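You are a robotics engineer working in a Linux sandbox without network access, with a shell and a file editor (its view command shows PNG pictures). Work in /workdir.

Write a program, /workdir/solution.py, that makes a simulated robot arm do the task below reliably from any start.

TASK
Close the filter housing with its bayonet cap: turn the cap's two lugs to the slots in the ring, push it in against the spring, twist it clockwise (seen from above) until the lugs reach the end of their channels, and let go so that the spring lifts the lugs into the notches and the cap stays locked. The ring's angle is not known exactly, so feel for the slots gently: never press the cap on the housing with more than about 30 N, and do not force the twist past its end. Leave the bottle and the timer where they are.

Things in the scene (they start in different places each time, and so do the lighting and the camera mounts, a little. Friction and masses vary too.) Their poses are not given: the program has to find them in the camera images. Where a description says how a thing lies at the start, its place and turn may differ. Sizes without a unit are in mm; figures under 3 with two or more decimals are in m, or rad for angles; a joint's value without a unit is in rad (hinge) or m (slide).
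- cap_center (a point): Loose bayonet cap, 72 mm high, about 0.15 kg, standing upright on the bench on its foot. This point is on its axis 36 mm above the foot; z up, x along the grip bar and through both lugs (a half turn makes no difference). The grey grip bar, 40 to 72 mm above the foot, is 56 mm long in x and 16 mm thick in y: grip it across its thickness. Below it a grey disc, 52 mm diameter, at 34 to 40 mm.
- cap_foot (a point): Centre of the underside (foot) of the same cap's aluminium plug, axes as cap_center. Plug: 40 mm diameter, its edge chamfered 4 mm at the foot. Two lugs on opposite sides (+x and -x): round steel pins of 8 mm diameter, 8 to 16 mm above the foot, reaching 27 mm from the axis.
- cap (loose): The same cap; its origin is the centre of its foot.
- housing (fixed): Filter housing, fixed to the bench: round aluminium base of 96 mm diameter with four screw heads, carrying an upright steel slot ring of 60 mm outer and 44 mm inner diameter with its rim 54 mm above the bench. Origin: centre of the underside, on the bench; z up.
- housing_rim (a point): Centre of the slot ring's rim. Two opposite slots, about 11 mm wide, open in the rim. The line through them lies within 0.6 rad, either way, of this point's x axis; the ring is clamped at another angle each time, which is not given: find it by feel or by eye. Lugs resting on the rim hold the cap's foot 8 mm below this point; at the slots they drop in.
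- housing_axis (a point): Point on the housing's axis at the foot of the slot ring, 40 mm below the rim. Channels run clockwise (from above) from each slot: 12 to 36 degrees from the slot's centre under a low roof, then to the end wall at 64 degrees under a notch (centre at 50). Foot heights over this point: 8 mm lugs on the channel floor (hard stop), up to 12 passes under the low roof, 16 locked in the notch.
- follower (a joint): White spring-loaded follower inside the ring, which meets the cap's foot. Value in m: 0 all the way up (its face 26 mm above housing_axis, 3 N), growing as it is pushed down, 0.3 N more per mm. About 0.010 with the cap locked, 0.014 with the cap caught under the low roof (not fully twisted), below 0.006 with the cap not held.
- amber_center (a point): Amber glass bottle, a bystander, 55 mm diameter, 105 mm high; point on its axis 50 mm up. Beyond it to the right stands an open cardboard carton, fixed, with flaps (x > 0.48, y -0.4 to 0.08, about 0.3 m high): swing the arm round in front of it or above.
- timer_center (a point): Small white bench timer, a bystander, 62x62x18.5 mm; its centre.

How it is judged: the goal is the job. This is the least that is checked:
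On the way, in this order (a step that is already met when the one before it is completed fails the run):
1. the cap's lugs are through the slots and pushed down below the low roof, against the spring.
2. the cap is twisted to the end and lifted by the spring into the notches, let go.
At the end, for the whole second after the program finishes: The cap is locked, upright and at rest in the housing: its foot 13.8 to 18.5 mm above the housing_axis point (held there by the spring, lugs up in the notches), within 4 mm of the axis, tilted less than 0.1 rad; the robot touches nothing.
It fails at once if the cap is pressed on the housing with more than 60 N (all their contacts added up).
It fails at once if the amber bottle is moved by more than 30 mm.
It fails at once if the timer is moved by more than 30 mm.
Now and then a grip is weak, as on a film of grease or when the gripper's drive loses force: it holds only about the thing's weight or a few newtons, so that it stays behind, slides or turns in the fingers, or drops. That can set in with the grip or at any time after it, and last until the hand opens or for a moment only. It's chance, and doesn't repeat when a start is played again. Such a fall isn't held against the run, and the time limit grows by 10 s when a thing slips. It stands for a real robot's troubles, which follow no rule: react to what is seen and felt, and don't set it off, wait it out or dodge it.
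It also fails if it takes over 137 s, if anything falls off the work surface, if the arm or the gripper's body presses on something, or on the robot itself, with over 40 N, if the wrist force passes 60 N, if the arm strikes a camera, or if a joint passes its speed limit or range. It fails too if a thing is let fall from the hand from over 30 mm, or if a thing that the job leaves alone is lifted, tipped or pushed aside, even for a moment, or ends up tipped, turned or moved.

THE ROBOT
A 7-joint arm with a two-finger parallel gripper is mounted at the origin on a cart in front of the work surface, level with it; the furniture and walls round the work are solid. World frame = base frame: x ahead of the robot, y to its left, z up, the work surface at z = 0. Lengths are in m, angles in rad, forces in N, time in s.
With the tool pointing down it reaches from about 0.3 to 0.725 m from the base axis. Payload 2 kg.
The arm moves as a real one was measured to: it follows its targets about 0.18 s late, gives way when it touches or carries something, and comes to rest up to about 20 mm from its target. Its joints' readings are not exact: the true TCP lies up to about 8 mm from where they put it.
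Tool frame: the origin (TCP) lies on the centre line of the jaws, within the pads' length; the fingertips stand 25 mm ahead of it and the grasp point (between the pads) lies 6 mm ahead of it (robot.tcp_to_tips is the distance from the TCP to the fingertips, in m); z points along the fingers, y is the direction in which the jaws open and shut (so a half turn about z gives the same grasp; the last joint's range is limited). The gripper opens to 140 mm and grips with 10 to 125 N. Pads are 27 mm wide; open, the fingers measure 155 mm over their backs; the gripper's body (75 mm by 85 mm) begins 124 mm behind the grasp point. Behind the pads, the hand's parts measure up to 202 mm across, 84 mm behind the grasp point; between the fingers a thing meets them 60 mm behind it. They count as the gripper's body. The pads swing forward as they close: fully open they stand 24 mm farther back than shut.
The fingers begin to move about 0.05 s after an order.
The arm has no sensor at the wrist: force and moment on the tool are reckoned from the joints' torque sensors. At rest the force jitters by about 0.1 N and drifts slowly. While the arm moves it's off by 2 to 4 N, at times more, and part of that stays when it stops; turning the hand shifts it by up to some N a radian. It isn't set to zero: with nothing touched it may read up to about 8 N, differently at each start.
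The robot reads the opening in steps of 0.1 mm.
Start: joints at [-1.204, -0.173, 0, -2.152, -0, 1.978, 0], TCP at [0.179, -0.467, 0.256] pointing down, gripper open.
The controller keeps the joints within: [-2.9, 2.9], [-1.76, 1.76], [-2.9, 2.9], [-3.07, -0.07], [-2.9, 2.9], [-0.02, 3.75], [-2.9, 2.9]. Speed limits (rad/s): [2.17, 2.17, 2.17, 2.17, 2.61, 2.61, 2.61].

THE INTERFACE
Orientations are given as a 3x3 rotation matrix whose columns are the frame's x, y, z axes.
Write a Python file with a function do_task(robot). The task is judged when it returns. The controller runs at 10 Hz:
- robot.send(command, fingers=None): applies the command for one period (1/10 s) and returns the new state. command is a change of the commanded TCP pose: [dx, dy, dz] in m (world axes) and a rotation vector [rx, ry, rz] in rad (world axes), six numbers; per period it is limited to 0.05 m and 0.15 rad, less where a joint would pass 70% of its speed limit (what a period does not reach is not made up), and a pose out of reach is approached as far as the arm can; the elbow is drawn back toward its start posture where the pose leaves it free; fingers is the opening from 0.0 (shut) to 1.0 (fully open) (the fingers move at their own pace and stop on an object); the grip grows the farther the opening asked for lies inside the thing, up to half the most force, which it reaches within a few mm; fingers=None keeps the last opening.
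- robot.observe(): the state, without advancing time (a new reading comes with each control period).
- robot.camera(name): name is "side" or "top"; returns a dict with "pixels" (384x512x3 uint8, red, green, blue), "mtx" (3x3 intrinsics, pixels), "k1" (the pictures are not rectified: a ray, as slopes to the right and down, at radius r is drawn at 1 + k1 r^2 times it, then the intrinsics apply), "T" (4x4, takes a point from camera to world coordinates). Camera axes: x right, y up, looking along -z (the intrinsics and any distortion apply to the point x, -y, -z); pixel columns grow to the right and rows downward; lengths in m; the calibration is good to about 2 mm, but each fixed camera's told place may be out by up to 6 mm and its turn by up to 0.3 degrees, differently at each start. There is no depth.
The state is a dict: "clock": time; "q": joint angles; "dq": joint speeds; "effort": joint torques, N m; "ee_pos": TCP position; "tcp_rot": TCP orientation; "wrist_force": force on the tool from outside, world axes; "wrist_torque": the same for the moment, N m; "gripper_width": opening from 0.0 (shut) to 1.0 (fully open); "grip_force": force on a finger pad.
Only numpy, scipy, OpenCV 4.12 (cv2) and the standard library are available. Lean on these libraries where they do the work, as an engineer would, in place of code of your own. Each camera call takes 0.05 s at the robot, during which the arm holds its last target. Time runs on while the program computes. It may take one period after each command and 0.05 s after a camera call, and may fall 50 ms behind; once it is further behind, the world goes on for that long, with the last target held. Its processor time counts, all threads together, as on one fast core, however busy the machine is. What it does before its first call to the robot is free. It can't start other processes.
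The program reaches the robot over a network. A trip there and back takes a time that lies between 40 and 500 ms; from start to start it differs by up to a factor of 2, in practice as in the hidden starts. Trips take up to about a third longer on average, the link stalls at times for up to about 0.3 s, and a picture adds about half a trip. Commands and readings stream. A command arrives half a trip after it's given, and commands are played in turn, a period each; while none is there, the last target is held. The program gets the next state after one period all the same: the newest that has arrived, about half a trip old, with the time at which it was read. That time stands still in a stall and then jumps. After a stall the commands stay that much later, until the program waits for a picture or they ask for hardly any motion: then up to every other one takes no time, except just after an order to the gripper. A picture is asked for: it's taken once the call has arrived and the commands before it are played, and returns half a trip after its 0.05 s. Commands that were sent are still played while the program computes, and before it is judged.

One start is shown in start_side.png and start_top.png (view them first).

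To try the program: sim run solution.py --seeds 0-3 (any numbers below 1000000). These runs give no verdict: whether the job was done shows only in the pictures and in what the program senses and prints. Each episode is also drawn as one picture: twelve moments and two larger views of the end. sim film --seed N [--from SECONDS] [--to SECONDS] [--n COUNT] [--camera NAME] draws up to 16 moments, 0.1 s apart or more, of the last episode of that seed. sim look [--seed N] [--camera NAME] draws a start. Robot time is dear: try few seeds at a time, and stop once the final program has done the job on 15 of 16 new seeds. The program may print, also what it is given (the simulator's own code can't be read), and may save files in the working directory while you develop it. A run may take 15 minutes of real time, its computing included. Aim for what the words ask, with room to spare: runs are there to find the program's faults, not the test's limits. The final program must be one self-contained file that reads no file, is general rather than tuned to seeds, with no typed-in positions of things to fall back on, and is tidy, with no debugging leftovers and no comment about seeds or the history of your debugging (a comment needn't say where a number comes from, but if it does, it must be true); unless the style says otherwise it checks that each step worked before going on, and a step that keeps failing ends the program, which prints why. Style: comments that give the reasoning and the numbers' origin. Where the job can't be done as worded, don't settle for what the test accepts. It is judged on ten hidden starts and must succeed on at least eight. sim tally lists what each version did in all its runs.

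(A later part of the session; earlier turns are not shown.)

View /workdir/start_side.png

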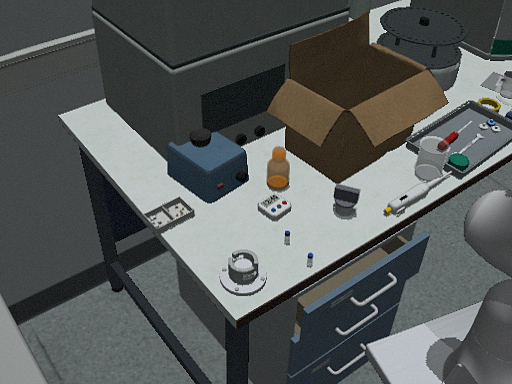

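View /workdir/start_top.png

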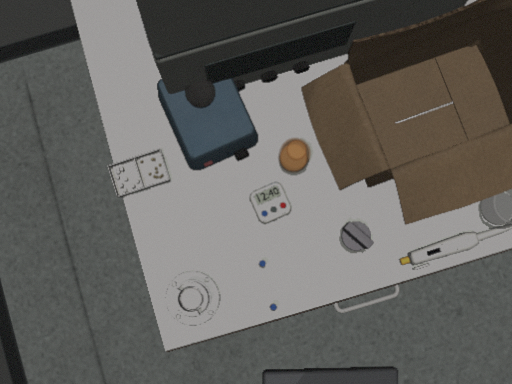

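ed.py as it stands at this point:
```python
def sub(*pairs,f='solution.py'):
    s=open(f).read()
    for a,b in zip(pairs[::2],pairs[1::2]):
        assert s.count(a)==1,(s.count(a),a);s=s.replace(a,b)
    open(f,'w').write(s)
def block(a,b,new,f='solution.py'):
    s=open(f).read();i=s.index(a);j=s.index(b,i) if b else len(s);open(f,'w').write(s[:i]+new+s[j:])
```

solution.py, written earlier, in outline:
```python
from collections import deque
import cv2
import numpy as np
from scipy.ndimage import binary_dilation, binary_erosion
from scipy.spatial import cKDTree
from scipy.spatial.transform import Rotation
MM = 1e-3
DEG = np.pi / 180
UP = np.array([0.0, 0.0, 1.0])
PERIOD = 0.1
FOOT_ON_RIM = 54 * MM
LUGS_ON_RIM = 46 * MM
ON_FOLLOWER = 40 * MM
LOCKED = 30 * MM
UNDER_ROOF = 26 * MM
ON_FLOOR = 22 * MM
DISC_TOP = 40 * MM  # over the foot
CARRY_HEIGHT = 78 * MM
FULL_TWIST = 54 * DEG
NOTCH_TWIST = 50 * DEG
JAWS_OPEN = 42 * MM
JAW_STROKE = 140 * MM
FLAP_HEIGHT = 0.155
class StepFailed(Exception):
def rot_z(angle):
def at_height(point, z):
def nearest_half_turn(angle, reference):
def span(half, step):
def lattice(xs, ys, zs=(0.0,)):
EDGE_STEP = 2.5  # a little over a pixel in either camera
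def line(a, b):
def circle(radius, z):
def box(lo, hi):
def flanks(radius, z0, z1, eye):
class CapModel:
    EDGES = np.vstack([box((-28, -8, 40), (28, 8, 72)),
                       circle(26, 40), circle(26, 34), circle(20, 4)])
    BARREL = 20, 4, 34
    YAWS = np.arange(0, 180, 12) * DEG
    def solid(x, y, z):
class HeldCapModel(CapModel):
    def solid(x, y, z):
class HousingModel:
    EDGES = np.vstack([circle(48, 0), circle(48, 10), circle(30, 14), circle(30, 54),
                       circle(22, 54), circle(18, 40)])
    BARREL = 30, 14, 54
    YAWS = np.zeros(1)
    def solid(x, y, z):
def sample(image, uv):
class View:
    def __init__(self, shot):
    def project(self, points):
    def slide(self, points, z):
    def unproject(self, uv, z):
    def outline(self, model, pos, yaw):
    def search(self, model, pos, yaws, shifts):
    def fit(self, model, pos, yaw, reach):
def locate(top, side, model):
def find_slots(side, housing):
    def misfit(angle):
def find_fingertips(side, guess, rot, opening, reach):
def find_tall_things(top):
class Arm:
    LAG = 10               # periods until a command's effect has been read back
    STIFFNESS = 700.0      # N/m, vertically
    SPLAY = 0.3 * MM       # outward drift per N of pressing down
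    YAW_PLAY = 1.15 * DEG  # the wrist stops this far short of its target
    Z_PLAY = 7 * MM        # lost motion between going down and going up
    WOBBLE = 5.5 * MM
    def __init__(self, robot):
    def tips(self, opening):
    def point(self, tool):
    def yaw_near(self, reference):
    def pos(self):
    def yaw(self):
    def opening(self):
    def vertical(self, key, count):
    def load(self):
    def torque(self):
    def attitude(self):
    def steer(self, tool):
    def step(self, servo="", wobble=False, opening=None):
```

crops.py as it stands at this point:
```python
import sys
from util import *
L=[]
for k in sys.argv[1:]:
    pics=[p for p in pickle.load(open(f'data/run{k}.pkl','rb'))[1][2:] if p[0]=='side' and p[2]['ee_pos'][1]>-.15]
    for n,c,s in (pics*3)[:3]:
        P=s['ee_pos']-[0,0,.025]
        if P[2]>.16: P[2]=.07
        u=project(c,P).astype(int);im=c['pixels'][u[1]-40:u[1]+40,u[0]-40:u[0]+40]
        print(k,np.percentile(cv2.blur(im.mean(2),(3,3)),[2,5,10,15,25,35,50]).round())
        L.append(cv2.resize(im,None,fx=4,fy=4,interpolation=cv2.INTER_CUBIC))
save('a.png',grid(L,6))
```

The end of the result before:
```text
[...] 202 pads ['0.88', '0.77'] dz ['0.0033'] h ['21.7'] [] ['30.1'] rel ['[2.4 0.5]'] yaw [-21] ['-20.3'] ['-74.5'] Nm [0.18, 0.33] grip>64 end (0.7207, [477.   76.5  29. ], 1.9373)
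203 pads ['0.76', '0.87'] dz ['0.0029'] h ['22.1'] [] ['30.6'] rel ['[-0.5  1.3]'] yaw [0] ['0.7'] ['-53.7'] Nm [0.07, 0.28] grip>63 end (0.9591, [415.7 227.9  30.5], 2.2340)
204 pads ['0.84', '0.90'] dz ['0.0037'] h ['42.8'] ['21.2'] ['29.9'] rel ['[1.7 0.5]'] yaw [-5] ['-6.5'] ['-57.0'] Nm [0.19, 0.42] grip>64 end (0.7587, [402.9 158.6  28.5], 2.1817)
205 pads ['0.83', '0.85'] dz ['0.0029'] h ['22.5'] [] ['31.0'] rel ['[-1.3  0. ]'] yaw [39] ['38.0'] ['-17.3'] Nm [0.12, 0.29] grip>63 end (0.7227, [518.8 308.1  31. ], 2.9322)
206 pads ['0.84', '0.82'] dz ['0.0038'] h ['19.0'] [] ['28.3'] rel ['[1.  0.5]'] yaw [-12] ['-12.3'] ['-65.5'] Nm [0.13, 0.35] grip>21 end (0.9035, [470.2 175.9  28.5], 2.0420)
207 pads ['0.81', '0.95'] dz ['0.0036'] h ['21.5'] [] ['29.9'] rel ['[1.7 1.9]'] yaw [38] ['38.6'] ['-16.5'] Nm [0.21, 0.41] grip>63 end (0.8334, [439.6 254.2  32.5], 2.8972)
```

```bash
cd /workdir && ls -t pics | head -9; sed -n '/def ease_up/,/-- the whole/p' solution.py; cat crops.py; python3 - <<'P'
import pickle,cv2,numpy as np
from solution import *
tiles=[]
for k in range(200,208):
    log,pics,ev=pickle.load(open(f'data/run{k}.pkl','rb'))
    top,s0,s1=View(pics[0][1]),View(pics[1][1]),View(pics[-1][1])
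    h=locate(top,s0,HousingModel)[2]
    j=Job.__new__(Job);j.housing=h
    sc,foot,yaw=j.cap_in_housing(s1)
    c=s1.project(h+0.05*UP).astype(int);R=45;Z=5
    im=cv2.resize(cv2.getRectSubPix(s1.pixels,(2*R+1,2*R+1),(float(c[0]),float(c[1])))[...,::-1],None,fx=Z,fy=Z,interpolation=cv2.INTER_CUBIC).copy()
    for m,p,y,col in((CapModel,foot,yaw,(0,0,255)),(HousingModel,h,0,(0,255,0))):
        for u in s1.outline(m,p,y)[0]: cv2.circle(im,tuple(((u-c+R+.5)*Z).astype(int).tolist()),1,col,-1)
    cv2.putText(im,f'{k} z={foot[2]*1e3:.1f}',(5,20),0,.6,(0,255,255),2);tiles.append(im)
cv2.imwrite('ends.png',np.vstack([np.hstack(tiles[:4]),np.hstack(tiles[4:])]))
P
```

View /workdir/ends.png

```text
film_73_207.png
film_73_206.png
film_73_205.png
film_73_204.png
film_73_203.png
film_73_202.png
film_73_201.png
film_73_200.png
film_65_106.png
    def ease_up(self, floor):
        """Take the push off gradually; returns whether the cap was felt to rise into the notches."""
        self.go_to_height(floor + LOCKED - ON_FLOOR + self.arm.Z_PLAY / 2, speed=0.015)
        self.arm.wait(self.arm.LAG + 3)
        return abs(self.height - floor - (LOCKED - ON_FLOOR)) < 2.5 * MM

    def let_go(self):
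        arm = self.arm
        arm.wait(arm.LAG, opening=JAWS_OPEN)
        arm.zero_force = None
        self.carrying = False
        arm.steer(arm.tips(JAWS_OPEN))
        # High enough for the side camera to see the cap below the fingers.
        rise = 0.18 - self.shift[2] - arm.goal[2]
        arm.move(self.back_along_hand(arm.goal, rise), speed=0.08)
        arm.trim[:] = 0  # it was for the loaded hand
        arm.wait(4)

    def cap_locked(self, side, felt_rise):
        """Seen with the hand away: is the cap held at the notches' height and angle?"""
        score, foot, yaw = self.cap_in_housing(side)
        # Heights are seen to within 1.5 mm. A hand that drags can keep the cap down
        # until it lets go; the picture alone must then rule out the low roof.
        lowest = UNDER_ROOF + (0.75 if felt_rise else 2.25) * MM
        notch = self.slots - NOTCH_TWIST
        return (score > 0.4 and lowest < foot[2] < LOCKED + 4 * MM
                and abs(nearest_half_turn(yaw, notch) - notch) < 16 * DEG)

    # -- the whole ------------------------------------------------------------
import sys
from util import *
L=[]
for k in sys.argv[1:]:
    pics=[p for p in pickle.load(open(f'data/run{k}.pkl','rb'))[1][2:] if p[0]=='side' and p[2]['ee_pos'][1]>-.15]
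    for n,c,s in (pics*3)[:3]:
        P=s['ee_pos']-[0,0,.025]
        if P[2]>.16: P[2]=.07
        u=project(c,P).astype(int);im=c['pixels'][u[1]-40:u[1]+40,u[0]-40:u[0]+40]
        print(k,np.percentile(cv2.blur(im.mean(2),(3,3)),[2,5,10,15,25,35,50]).round())
        L.append(cv2.resize(im,None,fx=4,fy=4,interpolation=cv2.INTER_CUBIC))
save('a.png',grid(L,6))
```

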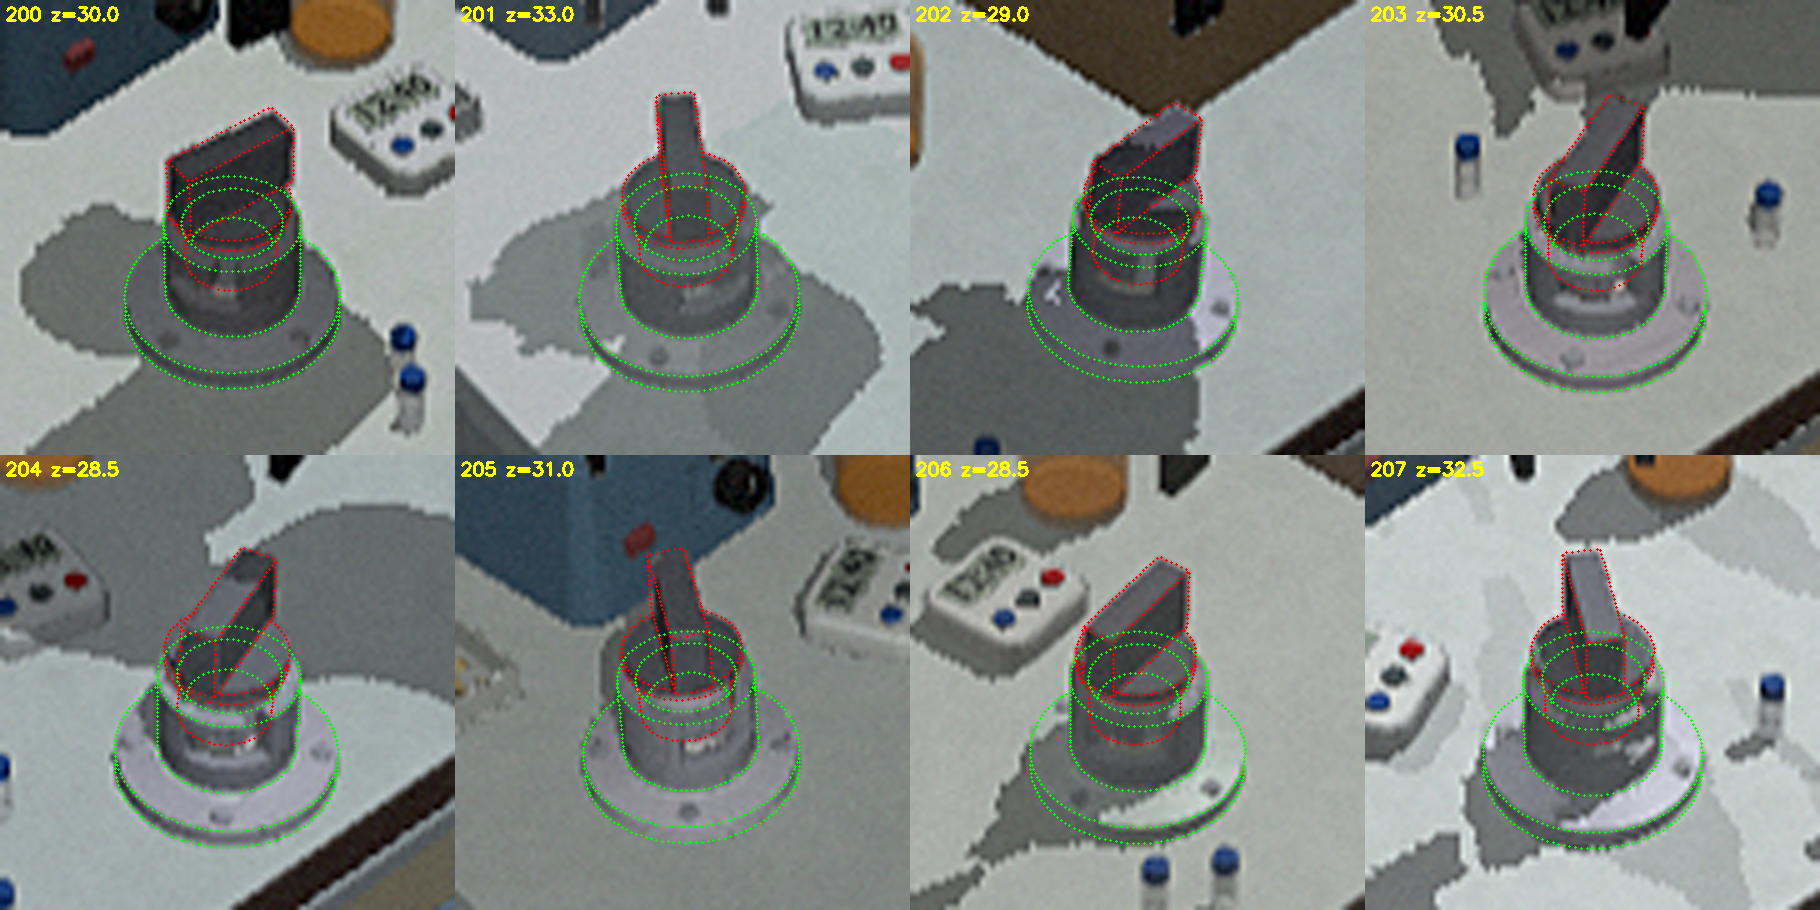

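```bash
cd /workdir && python3 - <<'P'
from ed import *
sub('''        # Heights are seen to within 1.5 mm. A hand that drags can keep the cap down
        # until it lets go; the picture alone must then rule out the low roof.
''','''        # The plug's 2 mm of sideways play reads as up to 3 mm of height. A hand that
        # drags can keep the cap down until it lets go, so an unfelt rise is no failure,
        # but then the cap must be seen nearer the notch's height than the low roof's.
''','lowest < foot[2] < LOCKED + 4 * MM','lowest < foot[2] < (LOCKED + ON_FOLLOWER) / 2')
P
md5sum solution.py; sim run solution.py --seeds 208-215
```

```text
761991da29c7fd2d82c9aa5b92831a8d  solution.py
seed 208: ran (62.18 s, 2.18 s of it while the program computed)
  peaks (forces smoothed over 0.04 s; joint_speed as a share of its limit): {'wrist_N': 16.87, 'joint_speed': 0.22}
  printed:
    The cap is locked.
seed 209: ran (61.28 s, 2.33 s of it while the program computed)
  peaks (forces smoothed over 0.04 s; joint_speed as a share of its limit): {'wrist_N': 17.4, 'joint_speed': 0.31}
  printed:
    The cap is locked.
seed 210: ran (57.93 s, 2.22 s of it while the program computed)
  peaks (forces smoothed over 0.04 s; joint_speed as a share of its limit): {'wrist_N': 16.39, 'joint_speed': 0.28}
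  printed:
    The cap is locked.
seed 211: ran (82.13 s, 2.4 s of it while the program computed)
  peaks (forces smoothed over 0.04 s; joint_speed as a share of its limit): {'wrist_N': 18.37, 'joint_speed': 0.26}
  printed:
    Trying again: the bar is not between the jaws (0 mm apart).
    The cap is locked.
seed 212: ran (63.25 s, 2.14 s of it while the program computed)
  peaks (forces smoothed over 0.04 s; joint_speed as a share of its limit): {'wrist_N': 12.41, 'joint_speed': 0.3}
  printed:
    The cap is locked.
seed 213: ran (62.68 s, 2.15 s of it while the program computed)
  peaks (forces smoothed over 0.04 s; joint_speed as a share of its limit): {'wrist_N': 16.22, 'joint_speed': 0.24}
  printed:
    The cap is locked.
seed 214: ran (57.34 s, 2.14 s of it while the program computed)
  peaks (forces smoothed over 0.04 s; joint_speed as a share of its limit): {'wrist_N': 14.09, 'joint_speed': 0.36}
  printed:
    The cap is locked.
seed 215: ran (60.93 s, 2.09 s of it while the program computed)
  peaks (forces smoothed over 0.04 s; joint_speed as a share of its limit): {'wrist_N': 15.19, 'joint_speed': 0.26}
  printed:
    The cap is locked.
seed 208 drawn, picture: /workdir/pics/film_81_208.png
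seed 209 drawn, picture: /workdir/pics/film_81_209.png
seed 210 drawn, picture: /workdir/pics/film_81_210.png
seed 211 drawn, picture: /workdir/pics/film_81_211.png
seed 212 drawn, picture: /workdir/pics/film_81_212.png
seed 213 drawn, picture: /workdir/pics/film_81_213.png
seed 214 drawn, picture: /workdir/pics/film_81_214.png
seed 215 drawn, picture: /workdir/pics/film_81_215.png
8 run
```

View /workdir/pics/film_81_211.png

```bash
cd /workdir && sim film --seed 211 --from 18 --to 30 --n 16 --camera side
```

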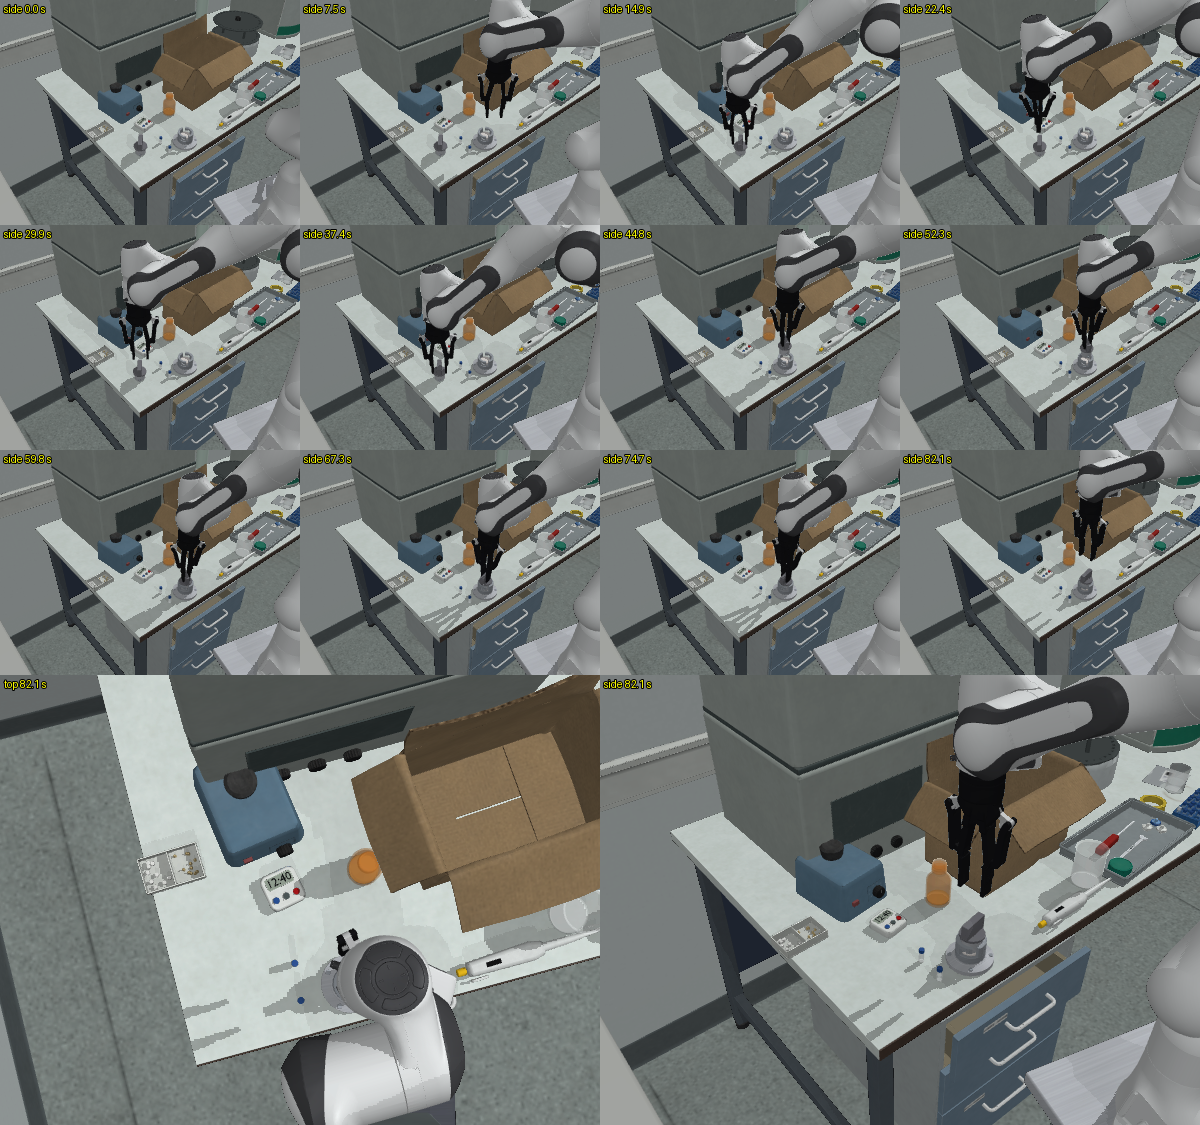

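```text
picture: /workdir/pics/part_1_211.png
```

View /workdir/pics/part_1_211.png

```bash
cd /workdir && sim run solution.py --seeds 216-223 | grep -v printed; md5sum solution.py; sim tally | tail -25
```

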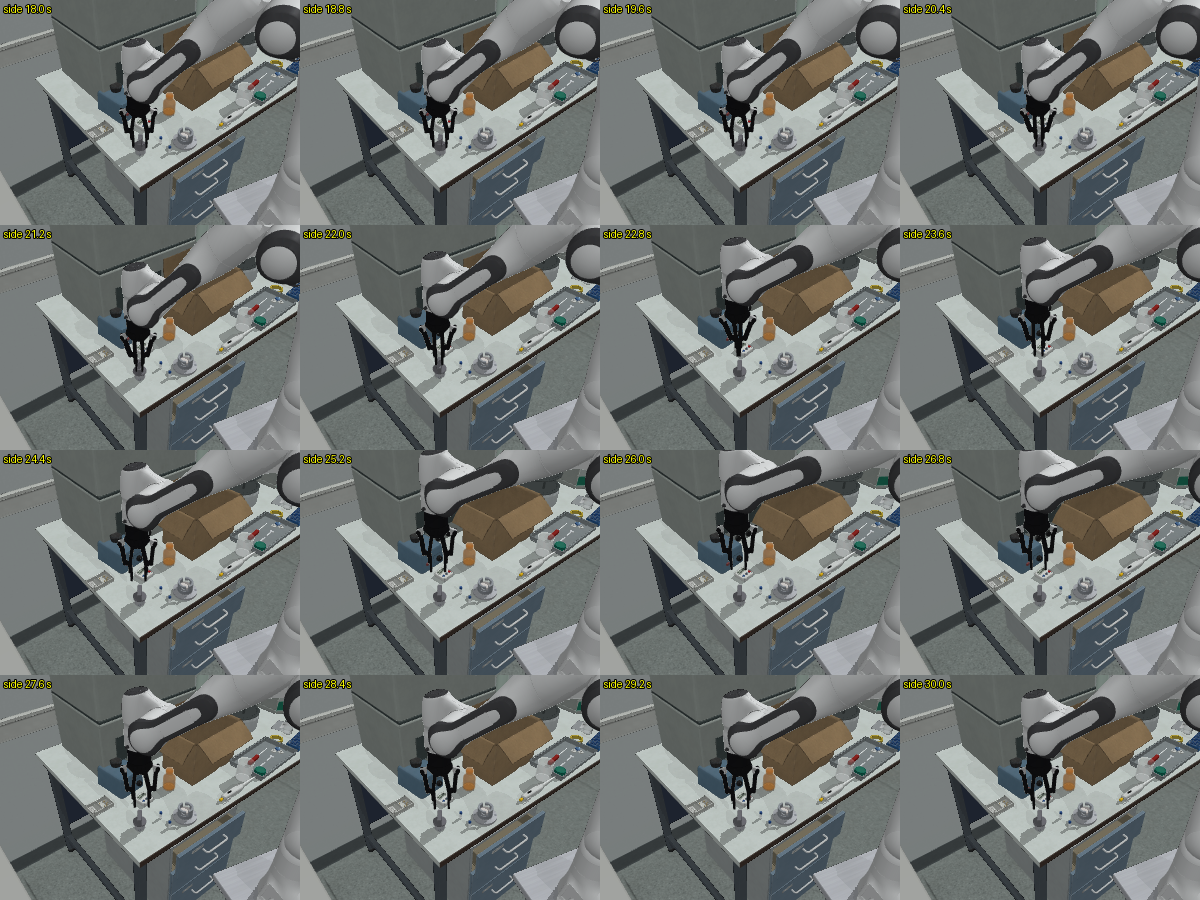

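```text
seed 216: ran (56.64 s, 2.02 s of it while the program computed)
  peaks (forces smoothed over 0.04 s; joint_speed as a share of its limit): {'wrist_N': 15.24, 'joint_speed': 0.4}
    The cap is locked.
seed 217: ran (61.78 s, 2.17 s of it while the program computed)
  peaks (forces smoothed over 0.04 s; joint_speed as a share of its limit): {'wrist_N': 12.47, 'joint_speed': 0.35}
    The cap is locked.
seed 218: ran (56.49 s, 2.21 s of it while the program computed)
  peaks (forces smoothed over 0.04 s; joint_speed as a share of its limit): {'wrist_N': 16.13, 'joint_speed': 0.29}
    The cap is locked.
seed 219: ran (63.9 s, 2.18 s of it while the program computed)
  peaks (forces smoothed over 0.04 s; joint_speed as a share of its limit): {'wrist_N': 12.71, 'joint_speed': 0.24}
    The cap is locked.
seed 220: ran (59.83 s, 2.16 s of it while the program computed)
  peaks (forces smoothed over 0.04 s; joint_speed as a share of its limit): {'wrist_N': 14.65, 'joint_speed': 0.28}
    The cap is locked.
seed 221: ran (59.1 s, 2.39 s of it while the program computed)
  peaks (forces smoothed over 0.04 s; joint_speed as a share of its limit): {'wrist_N': 12.04, 'joint_speed': 0.35}
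    The cap is locked.
seed 222: ran (62.0 s, 2.33 s of it while the program computed)
  peaks (forces smoothed over 0.04 s; joint_speed as a share of its limit): {'wrist_N': 17.39, 'joint_speed': 0.25}
    The cap is locked.
seed 223: ran (58.25 s, 2.16 s of it while the program computed)
  peaks (forces smoothed over 0.04 s; joint_speed as a share of its limit): {'wrist_N': 11.97, 'joint_speed': 0.28}
    The cap is locked.
seed 216 drawn, picture: /workdir/pics/film_89_216.png
seed 217 drawn, picture: /workdir/pics/film_89_217.png
seed 218 drawn, picture: /workdir/pics/film_89_218.png
seed 219 drawn, picture: /workdir/pics/film_89_219.png
seed 220 drawn, picture: /workdir/pics/film_89_220.png
seed 221 drawn, picture: /workdir/pics/film_89_221.png
seed 222 drawn, picture: /workdir/pics/film_89_222.png
seed 223 drawn, picture: /workdir/pics/film_89_223.png
8 run
761991da29c7fd2d82c9aa5b92831a8d  solution.py
versions 1-8: 44 runs
version 9, dev.py: 1 runs, on seeds 13; peak wrist force 22 N, highest fall 0 mm, largest shift of a thing to be left alone 0 mm
version 10, dev.py: 1 runs, on seeds 14; peak wrist force 19 N, highest fall 0 mm, largest shift of a thing to be left alone 0 mm
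version 11, dev.py: 1 runs, on seeds 13; peak wrist force 14 N, highest fall 0 mm, largest shift of a thing to be left alone 0 mm
version 12, dev.py: 1 runs, on seeds 20; peak wrist force 18 N, highest fall 5 mm, largest shift of a thing to be left alone 0 mm
version 13, dev.py: 1 runs, on seeds 23; peak wrist force 16 N, highest fall 0 mm, largest shift of a thing to be left alone 0 mm
version 14, dev.py: 1 runs, on seeds 23; peak wrist force 21 N, highest fall 0 mm, largest shift of a thing to be left alone 0 mm
version 15, dev.py: 8 runs, on seeds 100-107; peak wrist force 20 N, highest fall 0 mm, largest shift of a thing to be left alone 0 mm
version 16, dev.py: 4 runs, on seeds 3,103,106-107; peak wrist force 28 N, highest fall 0 mm, largest shift of a thing to be left alone 0 mm
version 17, dev.py: 2 runs, on seeds 3,103; peak wrist force 19 N, highest fall 0 mm, largest shift of a thing to be left alone 0 mm
version 18, dev.py: 1 runs, on seeds 106; peak wrist force 18 N, highest fall 0 mm, largest shift of a thing to be left alone 0 mm
version 19, dev.py: 8 runs, on seeds 200-207; peak wrist force 20 N, highest fall 0 mm, largest shift of a thing to be left alone 0 mm
version 20, solution.py as it stands: 16 runs, on seeds 208-223; peak wrist force 18 N, highest fall 8 mm, largest shift of a thing to be left alone 0 mm
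```

```bash
cd /workdir && python3 - <<'P'
import cv2,numpy as np
t=[]
for k in range(208,224):
    im=cv2.imread(f'pics/film_{81 if k<216 else 89}_{k}.png')[820:1050,770:1070]
    im=cv2.resize(im,None,fx=1.5,fy=1.5,interpolation=cv2.INTER_CUBIC);cv2.putText(im,str(k),(5,22),0,.7,(0,255,255),2);t.append(im)
cv2.imwrite('ends.png',np.vstack([np.hstack(t[i:i+4]) for i in range(0,16,4)]))
P
```

View /workdir/ends.png

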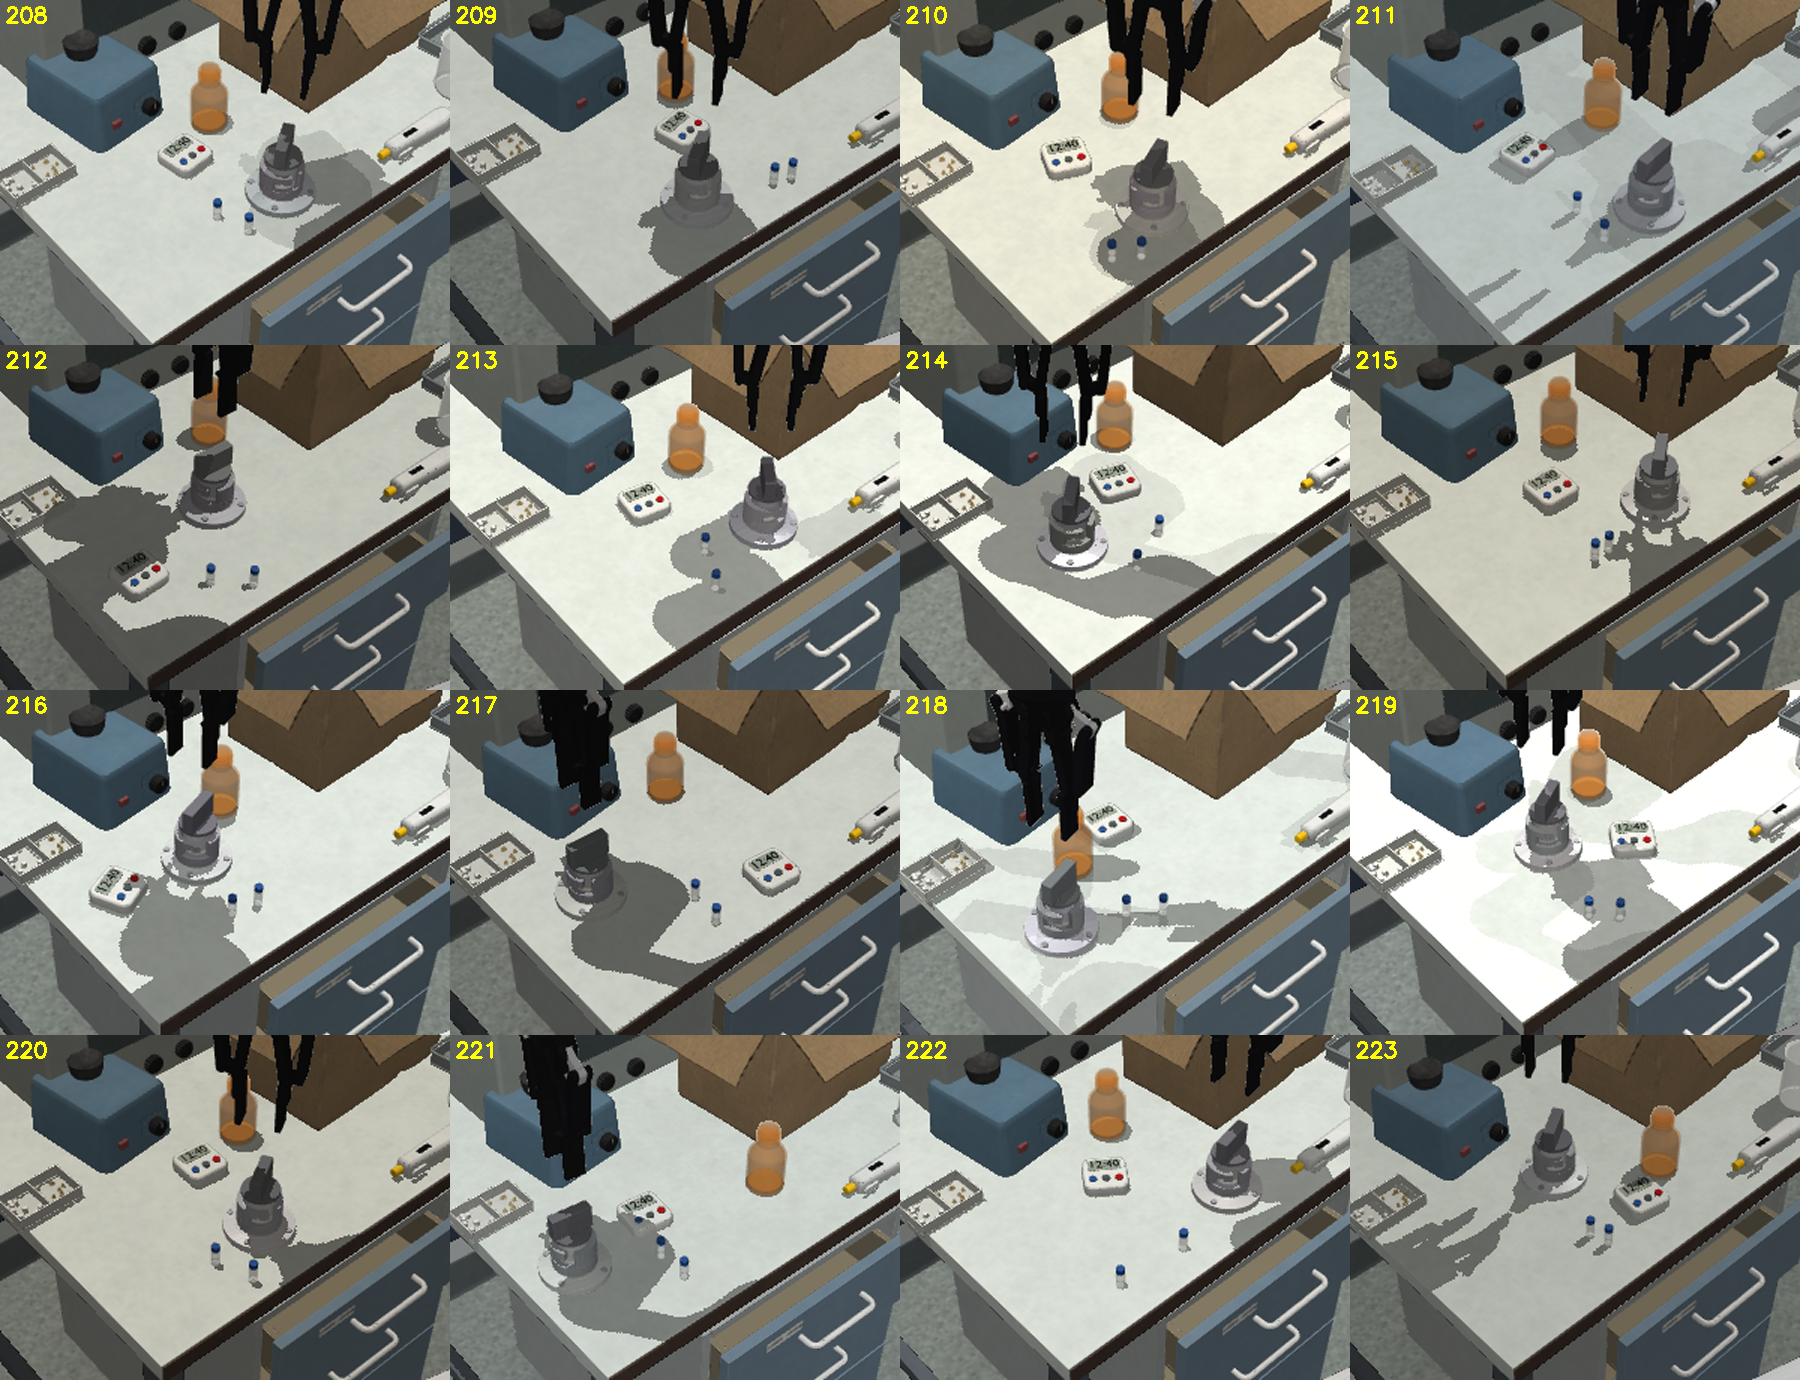

